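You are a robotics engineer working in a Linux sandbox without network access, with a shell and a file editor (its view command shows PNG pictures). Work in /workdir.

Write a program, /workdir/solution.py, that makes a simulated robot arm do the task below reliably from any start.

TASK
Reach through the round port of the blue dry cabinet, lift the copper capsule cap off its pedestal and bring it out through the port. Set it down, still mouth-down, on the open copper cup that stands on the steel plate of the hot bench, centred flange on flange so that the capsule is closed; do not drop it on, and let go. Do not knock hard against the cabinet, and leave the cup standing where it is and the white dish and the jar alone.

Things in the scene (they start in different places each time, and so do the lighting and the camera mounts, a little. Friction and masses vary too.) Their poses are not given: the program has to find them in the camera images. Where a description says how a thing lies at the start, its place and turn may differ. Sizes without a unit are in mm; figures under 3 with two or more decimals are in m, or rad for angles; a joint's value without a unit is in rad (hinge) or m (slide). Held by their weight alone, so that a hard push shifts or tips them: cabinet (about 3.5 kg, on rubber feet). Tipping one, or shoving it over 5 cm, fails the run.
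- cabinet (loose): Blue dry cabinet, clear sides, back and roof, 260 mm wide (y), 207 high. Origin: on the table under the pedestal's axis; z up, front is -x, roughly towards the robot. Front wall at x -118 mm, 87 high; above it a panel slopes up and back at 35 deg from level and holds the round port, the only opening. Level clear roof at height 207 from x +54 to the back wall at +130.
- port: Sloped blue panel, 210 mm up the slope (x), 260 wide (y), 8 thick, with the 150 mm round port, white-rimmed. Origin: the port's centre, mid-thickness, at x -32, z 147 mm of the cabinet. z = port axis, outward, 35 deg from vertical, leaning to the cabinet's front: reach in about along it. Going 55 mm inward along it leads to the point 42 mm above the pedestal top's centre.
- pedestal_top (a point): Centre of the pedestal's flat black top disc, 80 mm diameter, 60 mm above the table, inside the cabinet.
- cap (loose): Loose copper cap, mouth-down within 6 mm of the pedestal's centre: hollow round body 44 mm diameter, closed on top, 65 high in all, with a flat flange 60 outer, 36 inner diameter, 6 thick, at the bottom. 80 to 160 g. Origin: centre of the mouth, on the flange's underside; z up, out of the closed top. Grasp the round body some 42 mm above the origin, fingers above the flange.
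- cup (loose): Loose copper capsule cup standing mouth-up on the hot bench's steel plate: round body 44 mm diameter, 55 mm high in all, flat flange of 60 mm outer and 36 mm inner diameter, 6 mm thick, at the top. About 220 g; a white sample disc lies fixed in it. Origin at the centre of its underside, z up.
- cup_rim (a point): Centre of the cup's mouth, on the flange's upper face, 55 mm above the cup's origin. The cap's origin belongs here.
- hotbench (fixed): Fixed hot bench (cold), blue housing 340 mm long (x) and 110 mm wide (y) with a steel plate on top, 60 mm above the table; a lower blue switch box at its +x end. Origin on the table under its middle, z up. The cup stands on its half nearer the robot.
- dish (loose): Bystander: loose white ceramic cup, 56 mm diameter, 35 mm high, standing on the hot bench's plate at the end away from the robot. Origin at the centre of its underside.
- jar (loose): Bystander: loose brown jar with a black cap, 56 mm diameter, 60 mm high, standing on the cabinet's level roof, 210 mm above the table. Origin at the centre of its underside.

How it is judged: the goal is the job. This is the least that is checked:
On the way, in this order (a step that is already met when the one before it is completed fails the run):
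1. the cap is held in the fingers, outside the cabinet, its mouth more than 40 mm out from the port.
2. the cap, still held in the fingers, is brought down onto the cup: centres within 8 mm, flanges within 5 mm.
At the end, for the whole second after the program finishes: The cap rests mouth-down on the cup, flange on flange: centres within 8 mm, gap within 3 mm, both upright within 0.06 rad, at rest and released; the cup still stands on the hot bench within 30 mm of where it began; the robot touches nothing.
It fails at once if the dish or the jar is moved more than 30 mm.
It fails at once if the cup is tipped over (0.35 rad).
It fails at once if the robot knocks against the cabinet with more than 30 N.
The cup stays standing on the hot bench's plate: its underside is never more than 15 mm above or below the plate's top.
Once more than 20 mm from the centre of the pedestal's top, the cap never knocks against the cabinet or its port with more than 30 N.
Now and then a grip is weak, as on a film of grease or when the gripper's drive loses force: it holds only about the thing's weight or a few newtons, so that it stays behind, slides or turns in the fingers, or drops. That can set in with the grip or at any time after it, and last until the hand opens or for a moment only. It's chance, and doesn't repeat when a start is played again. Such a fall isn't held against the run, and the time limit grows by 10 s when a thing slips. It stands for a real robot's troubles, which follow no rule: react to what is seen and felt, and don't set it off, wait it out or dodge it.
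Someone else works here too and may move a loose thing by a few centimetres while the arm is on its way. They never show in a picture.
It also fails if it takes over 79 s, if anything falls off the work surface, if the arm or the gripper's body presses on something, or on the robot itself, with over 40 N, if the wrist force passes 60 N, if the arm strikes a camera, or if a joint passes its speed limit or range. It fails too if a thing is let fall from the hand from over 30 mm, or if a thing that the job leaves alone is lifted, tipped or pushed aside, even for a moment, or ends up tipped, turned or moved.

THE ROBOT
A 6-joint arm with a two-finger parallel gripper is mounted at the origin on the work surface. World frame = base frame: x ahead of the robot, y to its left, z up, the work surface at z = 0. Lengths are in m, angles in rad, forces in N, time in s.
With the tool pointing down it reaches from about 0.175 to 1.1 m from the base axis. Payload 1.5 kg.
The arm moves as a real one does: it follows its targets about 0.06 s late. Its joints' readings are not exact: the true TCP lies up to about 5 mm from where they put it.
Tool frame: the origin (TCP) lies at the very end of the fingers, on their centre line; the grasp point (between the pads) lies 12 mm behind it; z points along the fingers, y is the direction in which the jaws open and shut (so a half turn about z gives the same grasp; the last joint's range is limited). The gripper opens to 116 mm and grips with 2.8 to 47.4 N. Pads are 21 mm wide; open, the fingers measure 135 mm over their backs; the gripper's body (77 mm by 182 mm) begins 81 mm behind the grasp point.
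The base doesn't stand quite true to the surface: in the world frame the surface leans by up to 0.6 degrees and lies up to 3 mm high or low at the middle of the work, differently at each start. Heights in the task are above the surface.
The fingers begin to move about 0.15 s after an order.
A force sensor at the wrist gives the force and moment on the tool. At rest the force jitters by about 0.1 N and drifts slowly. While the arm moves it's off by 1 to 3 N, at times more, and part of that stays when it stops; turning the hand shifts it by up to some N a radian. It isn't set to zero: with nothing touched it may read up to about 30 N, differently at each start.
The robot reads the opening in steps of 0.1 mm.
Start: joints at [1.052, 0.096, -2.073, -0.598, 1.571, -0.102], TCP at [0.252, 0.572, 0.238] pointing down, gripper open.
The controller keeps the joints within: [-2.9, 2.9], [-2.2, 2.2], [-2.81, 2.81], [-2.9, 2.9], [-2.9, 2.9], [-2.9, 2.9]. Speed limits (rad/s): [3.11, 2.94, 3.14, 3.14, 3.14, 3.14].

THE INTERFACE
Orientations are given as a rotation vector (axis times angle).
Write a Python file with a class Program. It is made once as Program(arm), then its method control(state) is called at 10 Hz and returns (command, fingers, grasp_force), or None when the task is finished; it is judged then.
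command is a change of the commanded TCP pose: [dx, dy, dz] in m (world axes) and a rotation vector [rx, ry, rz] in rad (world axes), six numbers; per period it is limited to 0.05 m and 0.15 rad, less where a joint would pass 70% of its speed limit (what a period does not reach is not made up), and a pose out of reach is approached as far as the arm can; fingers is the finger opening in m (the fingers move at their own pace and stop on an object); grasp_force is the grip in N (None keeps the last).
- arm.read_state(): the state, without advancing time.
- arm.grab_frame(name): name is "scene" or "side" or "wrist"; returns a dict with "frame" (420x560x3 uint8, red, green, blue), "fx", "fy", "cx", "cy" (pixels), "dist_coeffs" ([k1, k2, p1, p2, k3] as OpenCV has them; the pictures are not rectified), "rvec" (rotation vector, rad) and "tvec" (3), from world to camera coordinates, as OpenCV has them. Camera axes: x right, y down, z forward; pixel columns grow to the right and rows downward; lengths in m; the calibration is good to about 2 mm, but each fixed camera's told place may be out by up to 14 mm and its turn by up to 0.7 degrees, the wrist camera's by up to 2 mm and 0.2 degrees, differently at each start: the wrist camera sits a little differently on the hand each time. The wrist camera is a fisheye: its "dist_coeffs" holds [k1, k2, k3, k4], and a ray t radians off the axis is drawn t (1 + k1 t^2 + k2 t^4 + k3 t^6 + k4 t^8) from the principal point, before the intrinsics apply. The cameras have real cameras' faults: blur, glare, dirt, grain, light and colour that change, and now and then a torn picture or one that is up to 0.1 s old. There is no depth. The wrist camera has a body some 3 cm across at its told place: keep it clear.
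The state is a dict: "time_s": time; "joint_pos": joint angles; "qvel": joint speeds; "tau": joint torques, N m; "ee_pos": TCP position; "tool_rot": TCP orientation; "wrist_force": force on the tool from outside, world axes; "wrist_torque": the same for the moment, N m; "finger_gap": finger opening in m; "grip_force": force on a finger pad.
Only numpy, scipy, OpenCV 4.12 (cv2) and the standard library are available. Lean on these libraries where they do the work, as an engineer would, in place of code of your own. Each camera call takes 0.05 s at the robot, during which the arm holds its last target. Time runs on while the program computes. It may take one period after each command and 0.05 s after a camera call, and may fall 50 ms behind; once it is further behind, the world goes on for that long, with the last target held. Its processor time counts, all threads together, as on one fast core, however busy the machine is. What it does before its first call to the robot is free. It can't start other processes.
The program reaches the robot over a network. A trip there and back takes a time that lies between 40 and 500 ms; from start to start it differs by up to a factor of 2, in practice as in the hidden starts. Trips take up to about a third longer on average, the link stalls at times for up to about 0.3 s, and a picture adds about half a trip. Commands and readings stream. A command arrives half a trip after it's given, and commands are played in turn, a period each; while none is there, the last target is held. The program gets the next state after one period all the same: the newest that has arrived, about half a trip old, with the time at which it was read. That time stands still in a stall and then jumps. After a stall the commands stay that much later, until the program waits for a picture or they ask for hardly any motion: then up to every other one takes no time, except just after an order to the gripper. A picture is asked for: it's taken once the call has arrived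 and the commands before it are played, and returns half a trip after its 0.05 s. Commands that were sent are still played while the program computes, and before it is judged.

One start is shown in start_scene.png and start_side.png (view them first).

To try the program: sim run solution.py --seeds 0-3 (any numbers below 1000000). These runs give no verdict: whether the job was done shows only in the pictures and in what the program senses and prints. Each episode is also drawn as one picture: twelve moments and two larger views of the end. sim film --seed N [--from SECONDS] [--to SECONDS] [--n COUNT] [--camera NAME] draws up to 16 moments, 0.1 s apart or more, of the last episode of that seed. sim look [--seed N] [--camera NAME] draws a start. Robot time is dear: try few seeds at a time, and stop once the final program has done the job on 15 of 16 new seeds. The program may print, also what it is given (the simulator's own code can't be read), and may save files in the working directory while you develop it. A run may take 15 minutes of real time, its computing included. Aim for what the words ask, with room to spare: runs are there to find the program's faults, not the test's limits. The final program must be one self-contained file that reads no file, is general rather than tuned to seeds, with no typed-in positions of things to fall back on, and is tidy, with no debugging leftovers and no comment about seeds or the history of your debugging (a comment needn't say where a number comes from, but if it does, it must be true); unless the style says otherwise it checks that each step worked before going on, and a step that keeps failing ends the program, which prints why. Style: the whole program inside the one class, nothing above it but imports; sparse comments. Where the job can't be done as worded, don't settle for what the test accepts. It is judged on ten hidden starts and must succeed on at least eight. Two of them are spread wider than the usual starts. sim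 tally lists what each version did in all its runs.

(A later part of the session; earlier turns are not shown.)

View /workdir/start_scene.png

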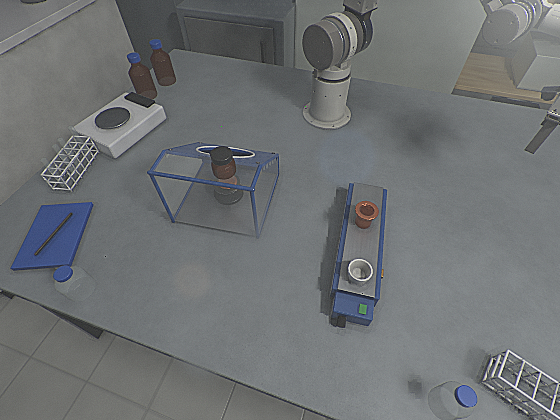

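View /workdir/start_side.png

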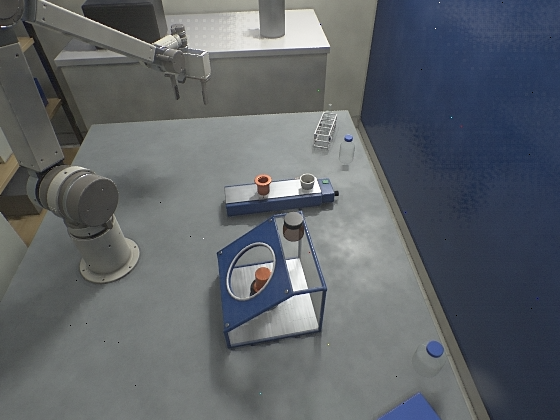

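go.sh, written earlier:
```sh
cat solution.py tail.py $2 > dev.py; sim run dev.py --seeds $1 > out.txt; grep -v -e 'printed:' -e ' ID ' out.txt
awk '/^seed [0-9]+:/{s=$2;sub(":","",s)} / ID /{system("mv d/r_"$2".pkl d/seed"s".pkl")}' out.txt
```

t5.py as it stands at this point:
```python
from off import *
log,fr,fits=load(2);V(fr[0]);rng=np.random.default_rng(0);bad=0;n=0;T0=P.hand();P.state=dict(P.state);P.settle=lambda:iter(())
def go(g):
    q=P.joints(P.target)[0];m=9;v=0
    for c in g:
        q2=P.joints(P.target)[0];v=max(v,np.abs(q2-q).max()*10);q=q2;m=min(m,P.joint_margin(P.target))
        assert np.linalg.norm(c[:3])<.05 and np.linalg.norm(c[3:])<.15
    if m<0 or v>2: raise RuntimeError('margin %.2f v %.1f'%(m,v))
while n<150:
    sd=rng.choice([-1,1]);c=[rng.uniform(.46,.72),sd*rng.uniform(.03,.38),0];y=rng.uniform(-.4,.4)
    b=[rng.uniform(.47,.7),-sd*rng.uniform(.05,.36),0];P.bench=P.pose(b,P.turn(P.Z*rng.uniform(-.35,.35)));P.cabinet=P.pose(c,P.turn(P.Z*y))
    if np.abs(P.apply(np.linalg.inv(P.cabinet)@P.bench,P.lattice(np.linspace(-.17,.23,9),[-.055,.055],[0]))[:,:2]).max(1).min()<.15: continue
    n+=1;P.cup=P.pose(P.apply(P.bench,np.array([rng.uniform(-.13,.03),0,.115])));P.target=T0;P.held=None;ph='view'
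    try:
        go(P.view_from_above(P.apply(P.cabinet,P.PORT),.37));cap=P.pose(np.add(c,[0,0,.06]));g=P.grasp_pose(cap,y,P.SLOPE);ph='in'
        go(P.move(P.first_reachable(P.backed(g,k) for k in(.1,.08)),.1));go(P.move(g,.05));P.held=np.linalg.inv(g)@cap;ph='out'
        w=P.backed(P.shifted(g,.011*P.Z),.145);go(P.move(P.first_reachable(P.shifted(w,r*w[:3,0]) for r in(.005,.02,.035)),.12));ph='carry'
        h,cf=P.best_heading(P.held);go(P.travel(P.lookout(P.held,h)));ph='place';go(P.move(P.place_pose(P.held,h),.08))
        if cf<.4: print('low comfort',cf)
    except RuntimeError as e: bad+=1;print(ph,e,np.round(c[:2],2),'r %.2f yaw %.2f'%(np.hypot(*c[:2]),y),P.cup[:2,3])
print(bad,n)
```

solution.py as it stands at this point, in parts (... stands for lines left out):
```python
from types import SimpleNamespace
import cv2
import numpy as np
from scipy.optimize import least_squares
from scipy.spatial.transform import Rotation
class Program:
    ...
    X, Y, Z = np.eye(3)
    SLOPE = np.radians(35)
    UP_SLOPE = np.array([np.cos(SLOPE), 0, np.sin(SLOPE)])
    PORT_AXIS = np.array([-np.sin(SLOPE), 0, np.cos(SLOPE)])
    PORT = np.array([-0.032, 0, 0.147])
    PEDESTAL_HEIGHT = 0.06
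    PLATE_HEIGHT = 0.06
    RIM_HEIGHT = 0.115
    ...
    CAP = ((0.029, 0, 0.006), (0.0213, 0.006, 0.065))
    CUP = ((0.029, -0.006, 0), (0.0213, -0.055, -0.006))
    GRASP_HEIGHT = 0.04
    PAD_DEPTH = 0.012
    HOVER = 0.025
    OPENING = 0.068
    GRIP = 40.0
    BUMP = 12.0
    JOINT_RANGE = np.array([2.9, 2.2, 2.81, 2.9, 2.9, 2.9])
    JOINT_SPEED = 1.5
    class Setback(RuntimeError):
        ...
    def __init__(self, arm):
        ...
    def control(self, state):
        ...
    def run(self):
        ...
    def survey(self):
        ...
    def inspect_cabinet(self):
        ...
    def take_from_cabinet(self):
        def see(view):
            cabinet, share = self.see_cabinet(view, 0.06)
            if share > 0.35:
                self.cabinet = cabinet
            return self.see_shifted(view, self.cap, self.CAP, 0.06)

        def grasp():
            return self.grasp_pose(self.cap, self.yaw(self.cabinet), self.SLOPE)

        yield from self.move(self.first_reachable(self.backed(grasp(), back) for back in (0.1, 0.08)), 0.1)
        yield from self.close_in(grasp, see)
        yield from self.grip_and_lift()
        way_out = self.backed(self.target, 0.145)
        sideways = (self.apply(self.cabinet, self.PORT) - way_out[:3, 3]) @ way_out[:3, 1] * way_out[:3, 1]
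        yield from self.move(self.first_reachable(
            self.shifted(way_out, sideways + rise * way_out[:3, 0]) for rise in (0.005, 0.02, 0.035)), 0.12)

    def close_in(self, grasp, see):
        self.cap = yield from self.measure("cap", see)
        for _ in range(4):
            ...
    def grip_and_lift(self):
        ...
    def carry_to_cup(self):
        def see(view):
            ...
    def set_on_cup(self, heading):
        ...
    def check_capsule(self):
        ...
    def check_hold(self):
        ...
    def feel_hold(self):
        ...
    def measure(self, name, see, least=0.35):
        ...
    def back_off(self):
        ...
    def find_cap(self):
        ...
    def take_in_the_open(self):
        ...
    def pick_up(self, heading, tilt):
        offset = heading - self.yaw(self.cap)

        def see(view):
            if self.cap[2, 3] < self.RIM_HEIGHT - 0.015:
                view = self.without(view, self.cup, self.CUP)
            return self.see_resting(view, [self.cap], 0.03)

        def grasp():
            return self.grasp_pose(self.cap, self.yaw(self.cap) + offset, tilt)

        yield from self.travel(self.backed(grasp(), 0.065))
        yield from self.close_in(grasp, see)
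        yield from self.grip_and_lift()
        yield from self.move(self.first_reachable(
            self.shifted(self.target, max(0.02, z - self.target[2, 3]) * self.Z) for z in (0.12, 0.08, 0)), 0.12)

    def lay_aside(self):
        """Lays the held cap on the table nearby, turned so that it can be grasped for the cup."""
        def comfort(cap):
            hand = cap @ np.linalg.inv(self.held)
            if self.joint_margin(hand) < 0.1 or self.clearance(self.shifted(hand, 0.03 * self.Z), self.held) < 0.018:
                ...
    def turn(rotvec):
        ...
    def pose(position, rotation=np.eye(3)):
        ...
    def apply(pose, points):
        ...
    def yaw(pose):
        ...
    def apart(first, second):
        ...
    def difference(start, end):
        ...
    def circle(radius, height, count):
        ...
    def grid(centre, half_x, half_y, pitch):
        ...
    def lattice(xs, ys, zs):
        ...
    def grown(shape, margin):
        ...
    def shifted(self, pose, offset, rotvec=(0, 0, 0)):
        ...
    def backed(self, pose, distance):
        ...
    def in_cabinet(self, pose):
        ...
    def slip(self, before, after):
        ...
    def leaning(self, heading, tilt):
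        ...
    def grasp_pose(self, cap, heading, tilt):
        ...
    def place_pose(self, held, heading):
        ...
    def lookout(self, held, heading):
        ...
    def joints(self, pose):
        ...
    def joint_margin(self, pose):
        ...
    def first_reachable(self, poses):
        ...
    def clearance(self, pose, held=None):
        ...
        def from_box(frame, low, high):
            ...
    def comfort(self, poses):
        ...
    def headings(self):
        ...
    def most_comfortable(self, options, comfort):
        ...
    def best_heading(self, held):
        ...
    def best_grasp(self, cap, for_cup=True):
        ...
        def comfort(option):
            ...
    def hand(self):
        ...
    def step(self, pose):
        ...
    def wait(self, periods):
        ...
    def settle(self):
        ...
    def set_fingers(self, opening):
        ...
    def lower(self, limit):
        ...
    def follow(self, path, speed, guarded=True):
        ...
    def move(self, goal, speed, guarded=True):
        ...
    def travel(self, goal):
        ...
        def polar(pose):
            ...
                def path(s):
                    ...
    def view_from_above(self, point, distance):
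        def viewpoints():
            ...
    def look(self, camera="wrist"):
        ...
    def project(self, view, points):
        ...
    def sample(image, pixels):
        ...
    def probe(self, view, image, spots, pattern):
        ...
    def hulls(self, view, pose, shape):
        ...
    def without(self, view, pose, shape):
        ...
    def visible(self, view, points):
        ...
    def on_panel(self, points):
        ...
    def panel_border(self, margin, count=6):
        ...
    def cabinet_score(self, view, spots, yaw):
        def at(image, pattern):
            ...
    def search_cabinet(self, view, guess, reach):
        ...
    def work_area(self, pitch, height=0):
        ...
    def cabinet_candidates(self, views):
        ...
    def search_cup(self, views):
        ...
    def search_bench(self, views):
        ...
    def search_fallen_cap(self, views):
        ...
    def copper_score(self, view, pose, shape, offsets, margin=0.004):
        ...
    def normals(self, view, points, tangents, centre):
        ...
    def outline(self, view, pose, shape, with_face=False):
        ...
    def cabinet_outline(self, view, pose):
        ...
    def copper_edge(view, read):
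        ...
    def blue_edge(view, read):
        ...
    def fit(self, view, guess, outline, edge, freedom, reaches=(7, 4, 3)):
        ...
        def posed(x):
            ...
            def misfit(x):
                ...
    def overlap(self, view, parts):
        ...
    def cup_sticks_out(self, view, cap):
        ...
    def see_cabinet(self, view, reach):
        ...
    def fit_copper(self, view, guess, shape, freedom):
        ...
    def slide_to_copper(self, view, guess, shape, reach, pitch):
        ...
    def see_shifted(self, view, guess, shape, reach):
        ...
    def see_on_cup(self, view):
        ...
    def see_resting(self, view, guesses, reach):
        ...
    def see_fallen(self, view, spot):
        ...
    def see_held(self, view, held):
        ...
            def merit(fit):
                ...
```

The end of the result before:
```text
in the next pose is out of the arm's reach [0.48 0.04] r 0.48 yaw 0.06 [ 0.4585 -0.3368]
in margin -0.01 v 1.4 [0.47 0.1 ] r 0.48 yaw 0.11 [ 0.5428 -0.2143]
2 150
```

```bash
cd /workdir; python3 - <<'E'
s=open('solution.py').read()
a='''        def grasp():
            return self.grasp_pose(self.cap, self.yaw(self.cabinet), self.SLOPE)

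        yield from self.move(self.first_reachable(self.backed(grasp(), back) for back in (0.1, 0.08)), 0.1)
'''
assert a in s
s=s.replace(a,'''        def grasp():
            return self.grasp_pose(self.cap, self.yaw(self.cabinet), tilt)

        # Close to the base the elbow only allows a hand a little steeper than the port's axis.
        for tilt in self.SLOPE - np.array([0, 0.05, 0.1, 0.15]):
            if self.joint_margin(self.backed(grasp(), 0.1)) > 0.04:
                break
        yield from self.move(self.first_reachable([self.backed(grasp(), 0.1)]), 0.1)
''').replace("for rise in (0.005, 0.02, 0.035)","for rise in (0.005, 0.015, 0.025)")
open('solution.py','w').write(s)
E
sed -n 1,300p solution.py
cat > sum.sh <<'E'
grep -v -e ' cab ' -e drawn -e printed: -e ' ID ' -e 'lower True' out.txt | awk '/ held /{if($0!~/tilt -?0.00/)print;next} / cap \[| cup \[/{a=b;b=c;c=$0; if($0~/ cup /&&!u){u=$0};next} /capsule|Stopped/{print u, b;u=""} {print}' | sed 's/(forces.*limit)//'
E
bash go.sh 100-107 >/dev/null; bash sum.sh; grep drawn out.txt | head -1
```

```text
from types import SimpleNamespace

import cv2
import numpy as np
from scipy.optimize import least_squares
from scipy.spatial.transform import Rotation


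class Program:
    """Takes the cap out of the dry cabinet and closes the capsule with it. Poses are 4x4 matrices."""

    X, Y, Z = np.eye(3)
    SLOPE = np.radians(35)
    UP_SLOPE = np.array([np.cos(SLOPE), 0, np.sin(SLOPE)])
    PORT_AXIS = np.array([-np.sin(SLOPE), 0, np.cos(SLOPE)])
    PORT = np.array([-0.032, 0, 0.147])
    PEDESTAL_HEIGHT = 0.06
    PLATE_HEIGHT = 0.06
    RIM_HEIGHT = 0.115
    # Flange and body as (radius, bottom, top) from the mouth; being faceted, they look a little slimmer than nominal.
    CAP = ((0.029, 0, 0.006), (0.0213, 0.006, 0.065))
    CUP = ((0.029, -0.006, 0), (0.0213, -0.055, -0.006))

    GRASP_HEIGHT = 0.04
    PAD_DEPTH = 0.012
    HOVER = 0.025
    OPENING = 0.068
    GRIP = 40.0
    BUMP = 12.0
    JOINT_RANGE = np.array([2.9, 2.2, 2.81, 2.9, 2.9, 2.9])
    JOINT_SPEED = 1.5

    class Setback(RuntimeError):
        """A step went wrong in a way that another try may mend."""

    def __init__(self, arm):
        self.arm = arm
        self.state = None
        self.target = None
        self.fingers = self.OPENING
        self.mount = None
        self.view = None
        self.cabinet = None
        self.bench = None
        self.cup = None
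        self.cap = None
        self.held = None
        self.attempt = 0
        self.job = self.run()

    def control(self, state):
        self.state = state
        try:
            return next(self.job), self.fingers, self.GRIP
        except StopIteration:
            return None
        except RuntimeError as why:
            print(f"Stopped: {why}")
            return None

    # ---- the job ----

    def run(self):
        self.target = self.hand()
        self.look()
        yield from self.survey()
        for self.attempt in range(6):
            try:
                if self.attempt:
                    yield from self.back_off()
                if self.held is None:
                    if self.attempt:
                        yield from self.find_cap()
                    yield from self.take_from_cabinet() if self.in_cabinet(self.cap) else self.take_in_the_open()
                heading = yield from self.carry_to_cup()
                yield from self.set_on_cup(heading)
                yield from self.check_capsule()
                print("The capsule is closed.")
                return
            except self.Setback as why:
                print(f"Try {self.attempt + 1} failed: {why}")
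        raise RuntimeError("too many tries have failed")

    def survey(self):
        for rank in (0, 0, 1, 2):
            views = [self.look("side"), self.look("scene")]
            self.cabinet = self.cabinet_candidates(views)[rank]
            self.cup = self.search_cup(views)
            self.bench = self.search_bench(views)
            try:
                return (yield from self.inspect_cabinet())
            except self.Setback as why:
                print(f"Survey failed: {why}")
        raise RuntimeError("the cabinet was not found")

    def inspect_cabinet(self):
        yield from self.view_from_above(self.apply(self.cabinet, self.PORT), 0.37)
        self.cabinet = yield from self.measure("cabinet", lambda view: self.see_cabinet(view, 0.08))
        self.cap = self.pose(self.apply(self.cabinet, self.PEDESTAL_HEIGHT * self.Z))

    def take_from_cabinet(self):
        def see(view):
            cabinet, share = self.see_cabinet(view, 0.06)
            if share > 0.35:
                self.cabinet = cabinet
            return self.see_shifted(view, self.cap, self.CAP, 0.06)

        def grasp():
            return self.grasp_pose(self.cap, self.yaw(self.cabinet), tilt)

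        # Close to the base the elbow only allows a hand a little steeper than the port's axis.
        for tilt in self.SLOPE - np.array([0, 0.05, 0.1, 0.15]):
            if self.joint_margin(self.backed(grasp(), 0.1)) > 0.04:
                break
        yield from self.move(self.first_reachable([self.backed(grasp(), 0.1)]), 0.1)
        yield from self.close_in(grasp, see)
        yield from self.grip_and_lift()
        way_out = self.backed(self.target, 0.145)
        sideways = (self.apply(self.cabinet, self.PORT) - way_out[:3, 3]) @ way_out[:3, 1] * way_out[:3, 1]
        yield from self.move(self.first_reachable(
            self.shifted(way_out, sideways + rise * way_out[:3, 0]) for rise in (0.005, 0.015, 0.025)), 0.12)

    def close_in(self, grasp, see):
        self.cap = yield from self.measure("cap", see)
        for _ in range(4):
            expected = self.cap
            yield from self.move(self.backed(grasp(), 0.055), 0.08)
            self.cap = yield from self.measure("cap", see)
            if self.apart(self.cap, expected) < 0.005:
                return (yield from self.move(grasp(), 0.05))
        raise self.Setback("the cap does not keep still")

    def grip_and_lift(self):
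        cap = yield from self.measure("cap", lambda view: self.see_shifted(view, self.cap, self.CAP, 0.03))
        if self.apart(cap, self.cap) > 0.008:
            self.cap = cap
            raise self.Setback("the cap is not between the pads")
        yield from self.set_fingers(0.0)
        start, firm = self.target, self.GRIP * (0.3 if self.attempt else 0.75)
        if 0.039 < self.state["finger_gap"] < 0.047:
            cap, share = self.see_shifted(self.look(), self.cap, self.CAP, 0.009)
            held = np.linalg.inv(self.view.hand) @ (cap if share > 0.35 else self.cap)
            yield from self.move(self.shifted(start, 0.011 * self.Z), 0.03, guarded=False)
            for _ in range(2):
                yield from self.settle()
                lifted, share = self.see_held(self.look(), held)
                if share > 0.35 and self.slip(held, lifted) < 0.004 and self.state["grip_force"] > firm:
                    self.held = lifted
                    return
            yield from self.lower(0.014)
        yield from self.set_fingers(self.OPENING)
        raise self.Setback("the grip on the cap is not firm")

    def carry_to_cup(self):
        def see(view):
            return self.see_shifted(self.without(view, view.hand @ self.held, self.CAP), self.cup, self.CUP, 0.07)

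        for _ in range(3):
            heading, _ = self.best_heading(self.held)
            expected, before = self.cup, self.held
            yield from self.travel(self.lookout(self.held, heading))
            yield from self.check_hold()
            if self.slip(before, self.held) > 0.004:
                yield from self.move(self.lookout(self.held, heading), 0.08)
            try:
                self.cup = yield from self.measure("cup", see, 0.42)
            except self.Setback:
                if self.held is None:
                    raise
                load = self.hand() @ self.held, self.grown(self.CAP, 0.012)
                self.cup = self.search_cup([self.without(self.look(name), *load) for name in ("side", "scene")])
                continue
            if self.apart(self.cup, expected) < 0.018:
                return heading
        raise self.Setback("the cup cannot be located")

    def set_on_cup(self, heading):
        for _ in range(3):
            before, seat = self.held, self.place_pose(self.held, heading)
            yield from self.move(self.shifted(seat, 0.017 * self.Z), 0.08)
            yield from self.move(self.shifted(seat, 0.007 * self.Z), 0.025)
            yield from self.check_hold()
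            if self.slip(before, self.held) < 0.004:
                break
        if self.cup_sticks_out(self.view, self.view.hand @ self.held):
            raise self.Setback("the cup is no longer under the cap")
        if not (yield from self.lower(0.02)):
            yield from self.check_hold()
            if (self.hand() @ self.held)[2, 3] < self.cup[2, 3] - 0.007:
                raise self.Setback("the cap did not meet the cup")
        yield from self.check_hold()
        self.cap = self.hand() @ self.held
        if self.apart(self.cap, self.cup) > 0.005:
            raise self.Setback("the cap came down off centre")

        self.held = None
        yield from self.set_fingers(self.OPENING)
        away = -self.target[:3, 2] * [1, 1, 0]
        yield from self.move(self.shifted(self.target, 0.08 * away / np.linalg.norm(away) + 0.03 * self.Z), 0.08)

    def check_capsule(self):
        for second_look in (False, True):
            yield from self.view_from_above(self.cup[:3, 3], 0.3) if second_look else self.settle()
            cap, share = self.see_on_cup(self.look())
            seated = self.apart(cap, self.cup) < 0.005 and abs(cap[2, 3] - self.cup[2, 3]) < 0.008
            if share > 0.4 and seated and not self.cup_sticks_out(self.view, cap):
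                return
        raise self.Setback("the cap does not rest centred on the cup")

    def check_hold(self):
        held = yield from self.measure("held cap", lambda view: self.see_held(view, self.held))
        self.feel_hold()
        self.held = held

    def feel_hold(self):
        if self.held is not None and self.state["finger_gap"] < 0.03:
            self.cap, self.held = self.hand() @ self.held, None
            raise self.Setback("the cap has slipped out of the fingers")

    def measure(self, name, see, least=0.35):
        for _ in range(3):
            yield from self.settle()
            pose, share = see(self.look())
            if share > least:
                return pose
        raise self.Setback(f"the {name} cannot be seen where it should be")

    # ---- recovery ----

    def back_off(self):
        yield from self.wait(3)
        if self.state["finger_gap"] < 0.03:
            self.held = None
        if self.held is None:
            yield from self.set_fingers(self.OPENING)
        outside = (self.apply(np.linalg.inv(self.cabinet), self.target[:3, 3]) - self.PORT) @ self.PORT_AXIS
        if self.in_cabinet(self.target):
            goals = [self.backed(self.target, max(0, room - outside)) for room in (0.08, 0.05, 0.03)]
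        elif self.held is None:
            goals = [self.backed(self.target, 0.06), self.shifted(self.target, 0.06 * self.Z)]
        else:
            goals = [self.shifted(self.target, 0.02 * self.Z)]
        yield from self.move(self.first_reachable(goals), 0.1, guarded=False)

    def find_cap(self):
        lost = self.cap
        if self.in_cabinet(lost):
            yield from self.inspect_cabinet()
            for _ in range(2):
                cap, share = self.see_shifted(self.look(), self.cap, self.CAP, 0.036)
                if share > 0.5:
                    self.cap = cap
                    return
            self.cap = lost
        yield from self.view_from_above(self.cup[:3, 3], 0.33)
        views = [self.look("side"), self.look("scene"), self.look()]
        cap, share = self.see_on_cup(self.view)
        if share > 0.5:
            self.cap = cap
            return
        cup, share = self.see_shifted(self.view, self.cup, self.CUP, 0.05)
        if share > 0.5:
            self.cup = cup
        self.bench = self.search_bench(views + [self.view])
        spot = self.search_fallen_cap(views)
        if self.in_cabinet(spot):
            raise RuntimeError("the cap has fallen inside the cabinet and cannot be picked up through the port")
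        yield from self.view_from_above(spot[:3, 3], 0.3)
        self.cap = yield from self.measure(
            "fallen cap", lambda view: self.see_fallen(self.without(view, self.cup, self.CUP), spot))
        if self.cap[2, 2] < -0.5:
            raise RuntimeError("the cap has landed mouth-up, and one grasp cannot turn it over")

    def take_in_the_open(self):
        grasp, comfort = self.best_grasp(self.cap)
        if comfort < 0.3 and self.cap[2, 2] < 0.5:
            other, ease = self.best_grasp(self.cap, for_cup=False)
            if ease > max(comfort + 0.1, 0):
                yield from self.pick_up(*other)
                yield from self.lay_aside()
                grasp, comfort = self.best_grasp(self.cap)
        if comfort < 0:
            raise RuntimeError("there is no room to grasp the cap where it lies")
        yield from self.pick_up(*grasp)

    def pick_up(self, heading, tilt):
        offset = heading - self.yaw(self.cap)

        def see(view):
            if self.cap[2, 3] < self.RIM_HEIGHT - 0.015:
                view = self.without(view, self.cup, self.CUP)
            return self.see_resting(view, [self.cap], 0.03)

        def grasp():
            return self.grasp_pose(self.cap, self.yaw(self.cap) + offset, tilt)

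        yield from self.travel(self.backed(grasp(), 0.065))
        yield from self.close_in(grasp, see)
        yield from self.grip_and_lift()
        yield from self.move(self.first_reachable(
seed 100: ran (23.5 s, 1.24 s of it while the program computed)
  peaks : {'wrist_N': 6.12, 'joint_speed': 0.23}
    coarse [0.558 0.177] [ 0.522 -0.336]
    15.6 cup [ 0.5228 -0.3293  0.1127] sh 0.79     22.0 cap [ 0.524  -0.3294  0.1111] sh 0.81
    The capsule is closed.
seed 101: ran (25.99 s, 1.56 s of it while the program computed)
  peaks : {'wrist_N': 6.02, 'joint_speed': 0.43}
    coarse [ 0.539 -0.084] [0.48  0.216]
    17.3 cup [0.4676 0.2167 0.1124] sh 0.81     24.5 cap [0.4674 0.2179 0.1111] sh 0.72
    The capsule is closed.
seed 102: ran (24.57 s, 1.13 s of it while the program computed)
  peaks : {'wrist_N': 6.35, 'joint_speed': 0.3}
    coarse [0.45  0.196] [ 0.552 -0.102]
    16.1 cup [ 0.5485 -0.1018  0.1118] sh 0.83     23.1 cap [ 0.5498 -0.1019  0.1091] sh 0.72
    The capsule is closed.
seed 103: ran (28.24 s, 1.12 s of it while the program computed)
  peaks : {'wrist_N': 5.73, 'joint_speed': 0.27}
    coarse [ 0.473 -0.34 ] [0.6   0.132]
    20.0 cup [0.5926 0.1374 0.1092] sh 0.82     26.8 cap [0.5936 0.1372 0.1091] sh 0.78
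    The capsule is closed.
seed 104: ran (22.62 s, 1.25 s of it while the program computed)
  peaks : {'wrist_N': 3.44, 'joint_speed': 0.22}
    coarse [0.569 0.281] [ 0.66  -0.132]
    15.0 cup [ 0.6549 -0.1356  0.1104] sh 0.90     21.2 cap [ 0.655  -0.1358  0.1108] sh 0.72
    The capsule is closed.
seed 105: ran (22.95 s, 1.22 s of it while the program computed)
  peaks : {'wrist_N': 9.32, 'joint_speed': 0.42}
    coarse [0.548 0.213] [ 0.45 -0.21]
    15.1 cup [ 0.46   -0.1987  0.1162] sh 0.67     21.5 cap [ 0.4606 -0.199   0.1175] sh 0.69
    The capsule is closed.
seed 106: ran (25.26 s, 1.23 s of it while the program computed)
  peaks : {'wrist_N': 8.75, 'joint_speed': 0.32}
    coarse [ 0.577 -0.158] [0.486 0.294]
    16.5 cup [0.4921 0.2987 0.1161] sh 0.75     23.8 cap [0.4918 0.2996 0.1163] sh 0.76
    The capsule is closed.
seed 107: ran (24.09 s, 1.1 s of it while the program computed)
  peaks : {'wrist_N': 9.22, 'joint_speed': 0.35}
    coarse [0.471 0.143] [ 0.504 -0.258]
    11.6 held [-0.0008  0.0008 -0.0099] tilt -0.049 sh 0.75 gap 0.0429 F 40.0 [-3.0506  1.9645  0.6864]
    15.5 held [-0.0008  0.001  -0.0101] tilt -0.049 sh 0.76 gap 0.0429 F 40.0 [-3.2809  2.0853  0.9484]
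    18.1 held [-0.0007  0.001  -0.0102] tilt -0.049 sh 0.66 gap 0.0429 F 40.0 [-3.4589  1.9031  0.7091]
    20.4 held [-0.0007  0.001  -0.0101] tilt -0.049 sh 0.62 gap 0.0429 F 40.0 [-4.691   3.6812 11.3211]
    15.9 cup [ 0.5008 -0.2508  0.1132] sh 0.80     22.6 cap [ 0.4999 -0.2509  0.1154] sh 0.75
    The capsule is closed.
8 run
seed 100 drawn, picture: /workdir/pics/film_64_100.png
```

```bash
cd /workdir; python3 - <<'E'
s=open('solution.py').read()
i=s.index("        def grasp():\n            return self.grasp_pose(self.cap, self.yaw(self.cabinet), tilt)"); j=s.index("        yield from self.close_in(grasp, see)",i)
s=s[:i]+'''        def grasp():
            pose = self.grasp_pose(self.cap, self.yaw(self.cabinet), self.SLOPE - steeper)
            return self.shifted(pose, 0.03 * steeper * self.Z)

        # Near the base the elbow needs a hand steeper than the port's axis; it then grips higher to clear the rim.
        for steeper in (0, 0.05, 0.1, 0.15, 0.2):
            if self.joint_margin(self.backed(grasp(), 0.08)) > 0.04:
                break
        entry = self.backed(grasp(), 0.1)
        yield from self.move(self.first_reachable(
            self.shifted(entry, rise * entry[:3, 0]) for rise in (0, 0.015, 0.03)), 0.1)
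'''+s[j:]
s=s.replace("                    yield from self.take_from_cabinet() if self.in_cabinet(self.cap) else self.take_in_the_open()\n","                    if self.in_cabinet(self.cap):\n                        yield from self.take_from_cabinet()\n                    else:\n                        yield from self.take_in_the_open()\n")
s=s.replace("            yield from self.view_from_above(self.cup[:3, 3], 0.3) if second_look else self.settle()\n","            if second_look:\n                yield from self.view_from_above(self.cup[:3, 3], 0.3)\n            yield from self.settle()\n")
open('solution.py','w').write(s)
t=open('t5.py').read()
i=t.index("        go(P.move(P.first_reachable(P.backed(g,k)"); j=t.index("ph='carry'")
t=t[:i]+"""        P.cap=cap
        def ms(*a):
            return cap; yield
        def gl():
            P.held=np.linalg.inv(P.target)@cap; yield from P.move(P.shifted(P.target,.011*P.Z),.03)
        P.measure=ms;P.grip_and_lift=gl;go(P.take_from_cabinet());"""+t[j:]
t=t.replace("rng.uniform(.46,.72),sd*rng.uniform(.03,.38)","rng.uniform(.42,.56),sd*rng.uniform(.03,.3)")
open('t5.py','w').write(t)
E
python3 t5.py
```

```text
carry there is no clear path to the next pose [0.43 0.14] r 0.45 yaw -0.34 [ 0.5434 -0.1809]
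in margin -0.01 v 1.1 [0.43 0.03] r 0.43 yaw 0.06 [ 0.4585 -0.3368]
2 150
```

```bash
cd /workdir; sim run solution.py --seeds 200-215 | tee final.txt | grep -v -e printed -e drawn | sed 's/(forces.*limit)//'; python3 - <<'E'
import cv2,numpy as np,re
I=[]
for s,p in re.findall(r'seed (\d+) drawn, picture: (\S+)',open('/workdir/final.txt').read()):
    im=cv2.imread(p); a=cv2.resize(im[745:965,200:400],None,fx=2,fy=2,interpolation=cv2.INTER_CUBIC); cv2.putText(a,s,(5,25),0,.8,(0,0,255),2); I.append(a)
while len(I)%4: I.append(0*I[0])
cv2.imwrite('/workdir/m.png',np.vstack([np.hstack(I[i:i+4]) for i in range(0,len(I),4)]))
E
```

View /workdir/m.png

```text
seed 200: ran (24.17 s, 1.02 s of it while the program computed)
  peaks : {'wrist_N': 7.45, 'joint_speed': 0.28}
    The capsule is closed.
seed 201: ran (28.01 s, 1.18 s of it while the program computed)
  peaks : {'wrist_N': 7.38, 'joint_speed': 0.26}
    The capsule is closed.
seed 202: ran (38.04 s, 1.97 s of it while the program computed)
  peaks : {'wrist_N': 6.29, 'joint_speed': 0.43}
    Try 1 failed: the grip on the cap is not firm
    The capsule is closed.
seed 203: ran (21.97 s, 1.05 s of it while the program computed)
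  peaks : {'wrist_N': 6.45, 'joint_speed': 0.19}
    The capsule is closed.
seed 204: ran (25.65 s, 1.24 s of it while the program computed)
  peaks : {'wrist_N': 3.62, 'joint_speed': 0.44}
    The capsule is closed.
seed 205: ran (23.78 s, 1.62 s of it while the program computed)
  peaks : {'wrist_N': 6.32, 'joint_speed': 0.31}
    The capsule is closed.
seed 206: ran (22.96 s, 1.19 s of it while the program computed)
  peaks : {'wrist_N': 6.63, 'joint_speed': 0.24}
    The capsule is closed.
seed 207: ran (24.94 s, 1.38 s of it while the program computed)
  peaks : {'wrist_N': 7.01, 'joint_speed': 0.32}
    The capsule is closed.
seed 208: ran (24.22 s, 0.99 s of it while the program computed)
  peaks : {'wrist_N': 12.35, 'joint_speed': 0.45}
    The capsule is closed.
seed 209: ran (24.12 s, 0.82 s of it while the program computed)
  peaks : {'wrist_N': 6.33, 'joint_speed': 0.25}
    The capsule is closed.
seed 210: ran (28.33 s, 2.11 s of it while the program computed)
  peaks : {'wrist_N': 7.75, 'joint_speed': 0.36}
    The capsule is closed.
seed 211: ran (23.95 s, 1.48 s of it while the program computed)
  peaks : {'wrist_N': 10.05, 'joint_speed': 0.45}
    The capsule is closed.
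seed 212: ran (26.12 s, 0.83 s of it while the program computed)
  peaks : {'wrist_N': 5.47, 'joint_speed': 0.29}
    The capsule is closed.
seed 213: ran (43.31 s, 1.58 s of it while the program computed)
  peaks : {'wrist_N': 6.58, 'joint_speed': 0.4}
    Try 1 failed: the grip on the cap is not firm
    The capsule is closed.
seed 214: ran (23.0 s, 1.02 s of it while the program computed)
  peaks : {'wrist_N': 9.12, 'joint_speed': 0.46}
    The capsule is closed.
seed 215: ran (24.92 s, 1.0 s of it while the program computed)
  peaks : {'wrist_N': 6.62, 'joint_speed': 0.22}
    The capsule is closed.
16 run
```

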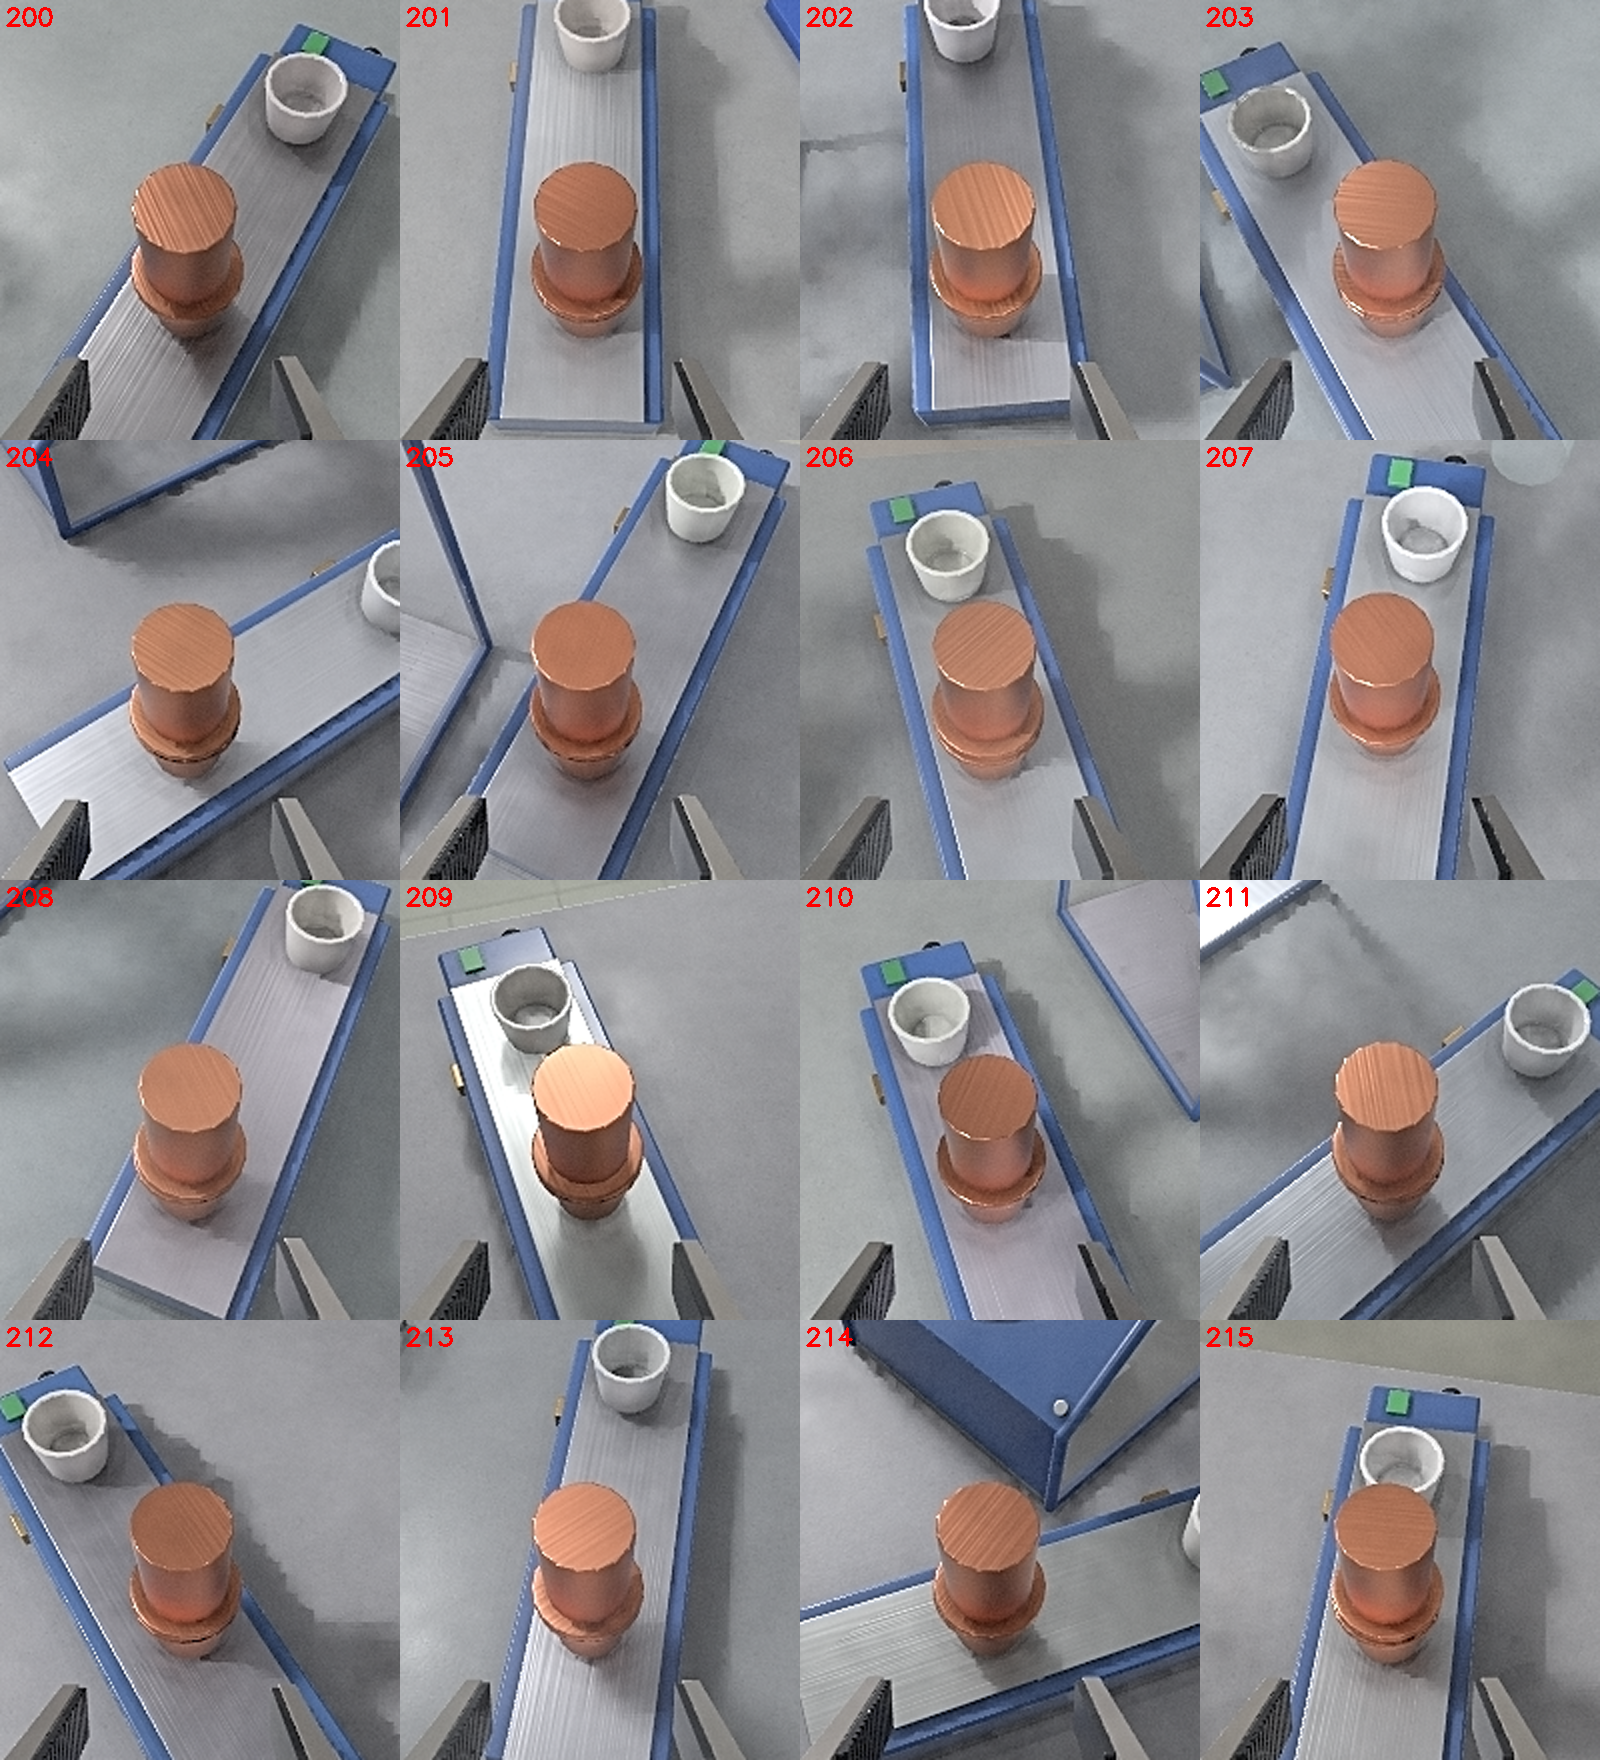

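```bash
cd /workdir; sim tally; grep -n -i -E "print|open\(|seed|dbg|pickle|#" solution.py; wc -l solution.py; awk 'length>120' solution.py; for f in $(grep -oP '^    def \K\w+' solution.py); do [ $(grep -c "\b$f\b" solution.py) -lt 2 ] && echo unused $f; done; cp $(grep 'seed 213 drawn' final.txt | awk '{print $NF}') m.png
```

View /workdir/m.png

```text
version 1, probe.py: 2 runs, on seeds 0-1; peak wrist force 1 N, highest fall 0 mm, largest shift of a thing to be left alone 0 mm
version 2, snap.py: 12 runs, on seeds 2-13; peak wrist force 0 N, highest fall 0 mm, largest shift of a thing to be left alone 0 mm
version 3, dev.py: 2 runs, on seeds 0-1; peak wrist force 30 N, highest fall 9 mm, largest shift of a thing to be left alone 0 mm
version 4, dev.py: 6 runs, on seeds 2-7; peak wrist force 15 N, highest fall 0 mm, largest shift of a thing to be left alone 0 mm
version 5, dev.py: 8 runs, on seeds 0-1,6,8-12; peak wrist force 10 N, highest fall 0 mm, largest shift of a thing to be left alone 0 mm
version 6, dev.py: 12 runs, on seeds 13-24; peak wrist force 11 N, highest fall 0 mm, largest shift of a thing to be left alone 0 mm
version 7, dev.py: 8 runs, on seeds 13-20; peak wrist force 21 N, highest fall 182 mm, largest shift of a thing to be left alone 2 mm
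version 8, dev.py: 6 runs, on seeds 12,14,16,18-20; peak wrist force 14 N, highest fall 268 mm, largest shift of a thing to be left alone 3 mm
version 9, dev.py: 8 runs, on seeds 100-107; peak wrist force 9 N, highest fall 0 mm, largest shift of a thing to be left alone 0 mm
version 10, solution.py as it stands: 16 runs, on seeds 200-215; peak wrist force 12 N, highest fall 0 mm, largest shift of a thing to be left alone 0 mm
20:    # Flange and body as (radius, bottom, top) from the mouth; being faceted, they look a little slimmer than nominal.
58:            print(f"Stopped: {why}")
61:    # ---- the job ----
77:                        yield from self.take_in_the_open()
81:                print("The capsule is closed.")
84:                print(f"Try {self.attempt + 1} failed: {why}")
96:                print(f"Survey failed: {why}")
115:        # Near the base the elbow needs a hand steeper than the port's axis; it then grips higher to clear the rim.
236:    # ---- recovery ----
282:    def take_in_the_open(self):
334:    # ---- geometry ----
415:    # ---- planning ----
514:    # ---- motion ----
613:    # ---- vision ----
956 solution.py
unused __init__
unused control
```

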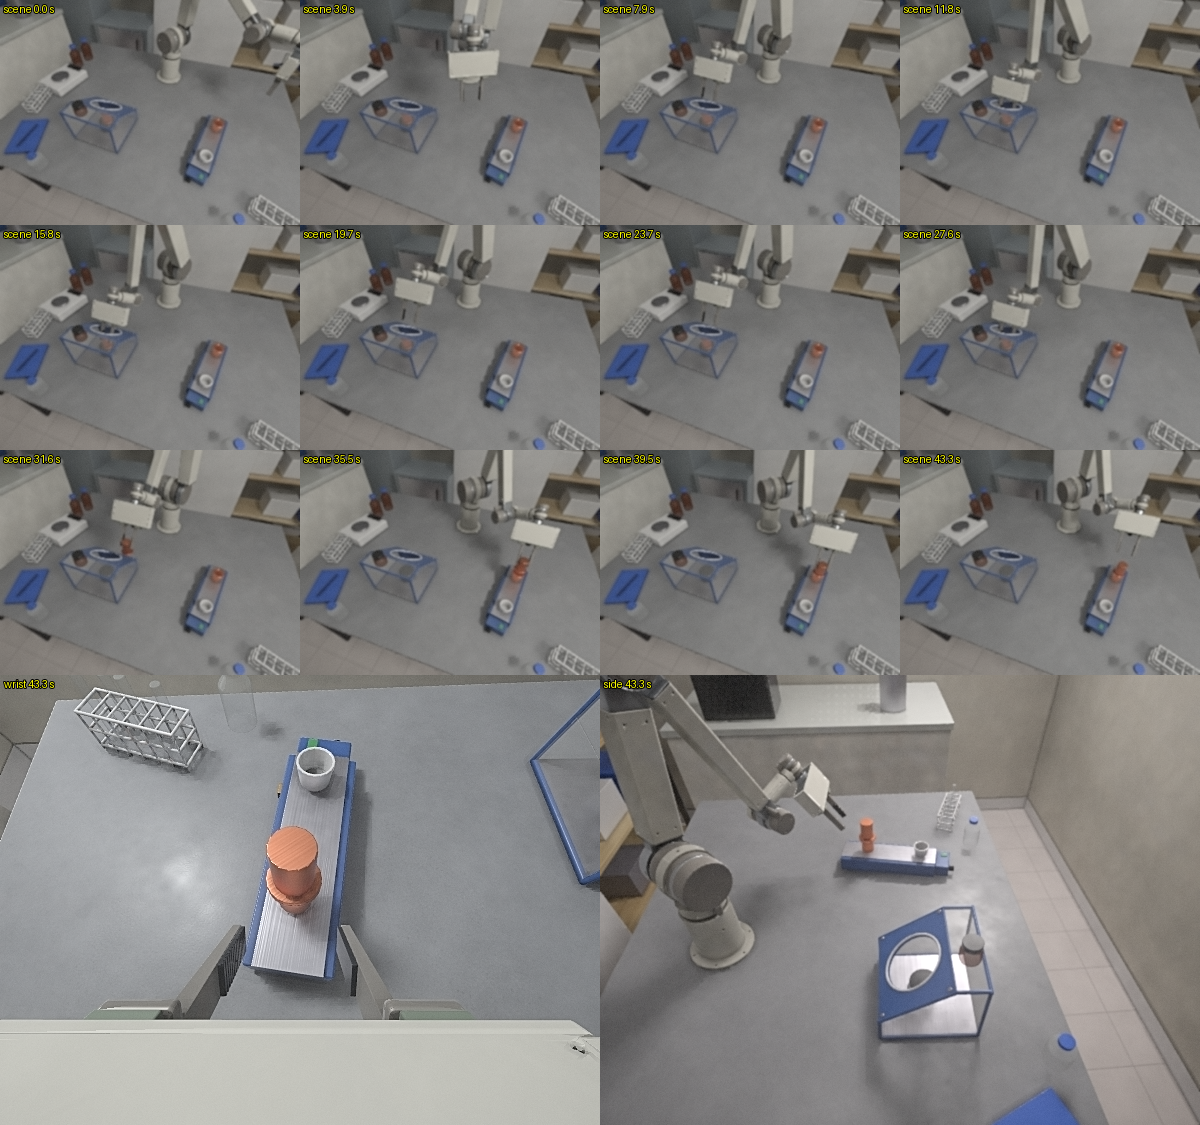

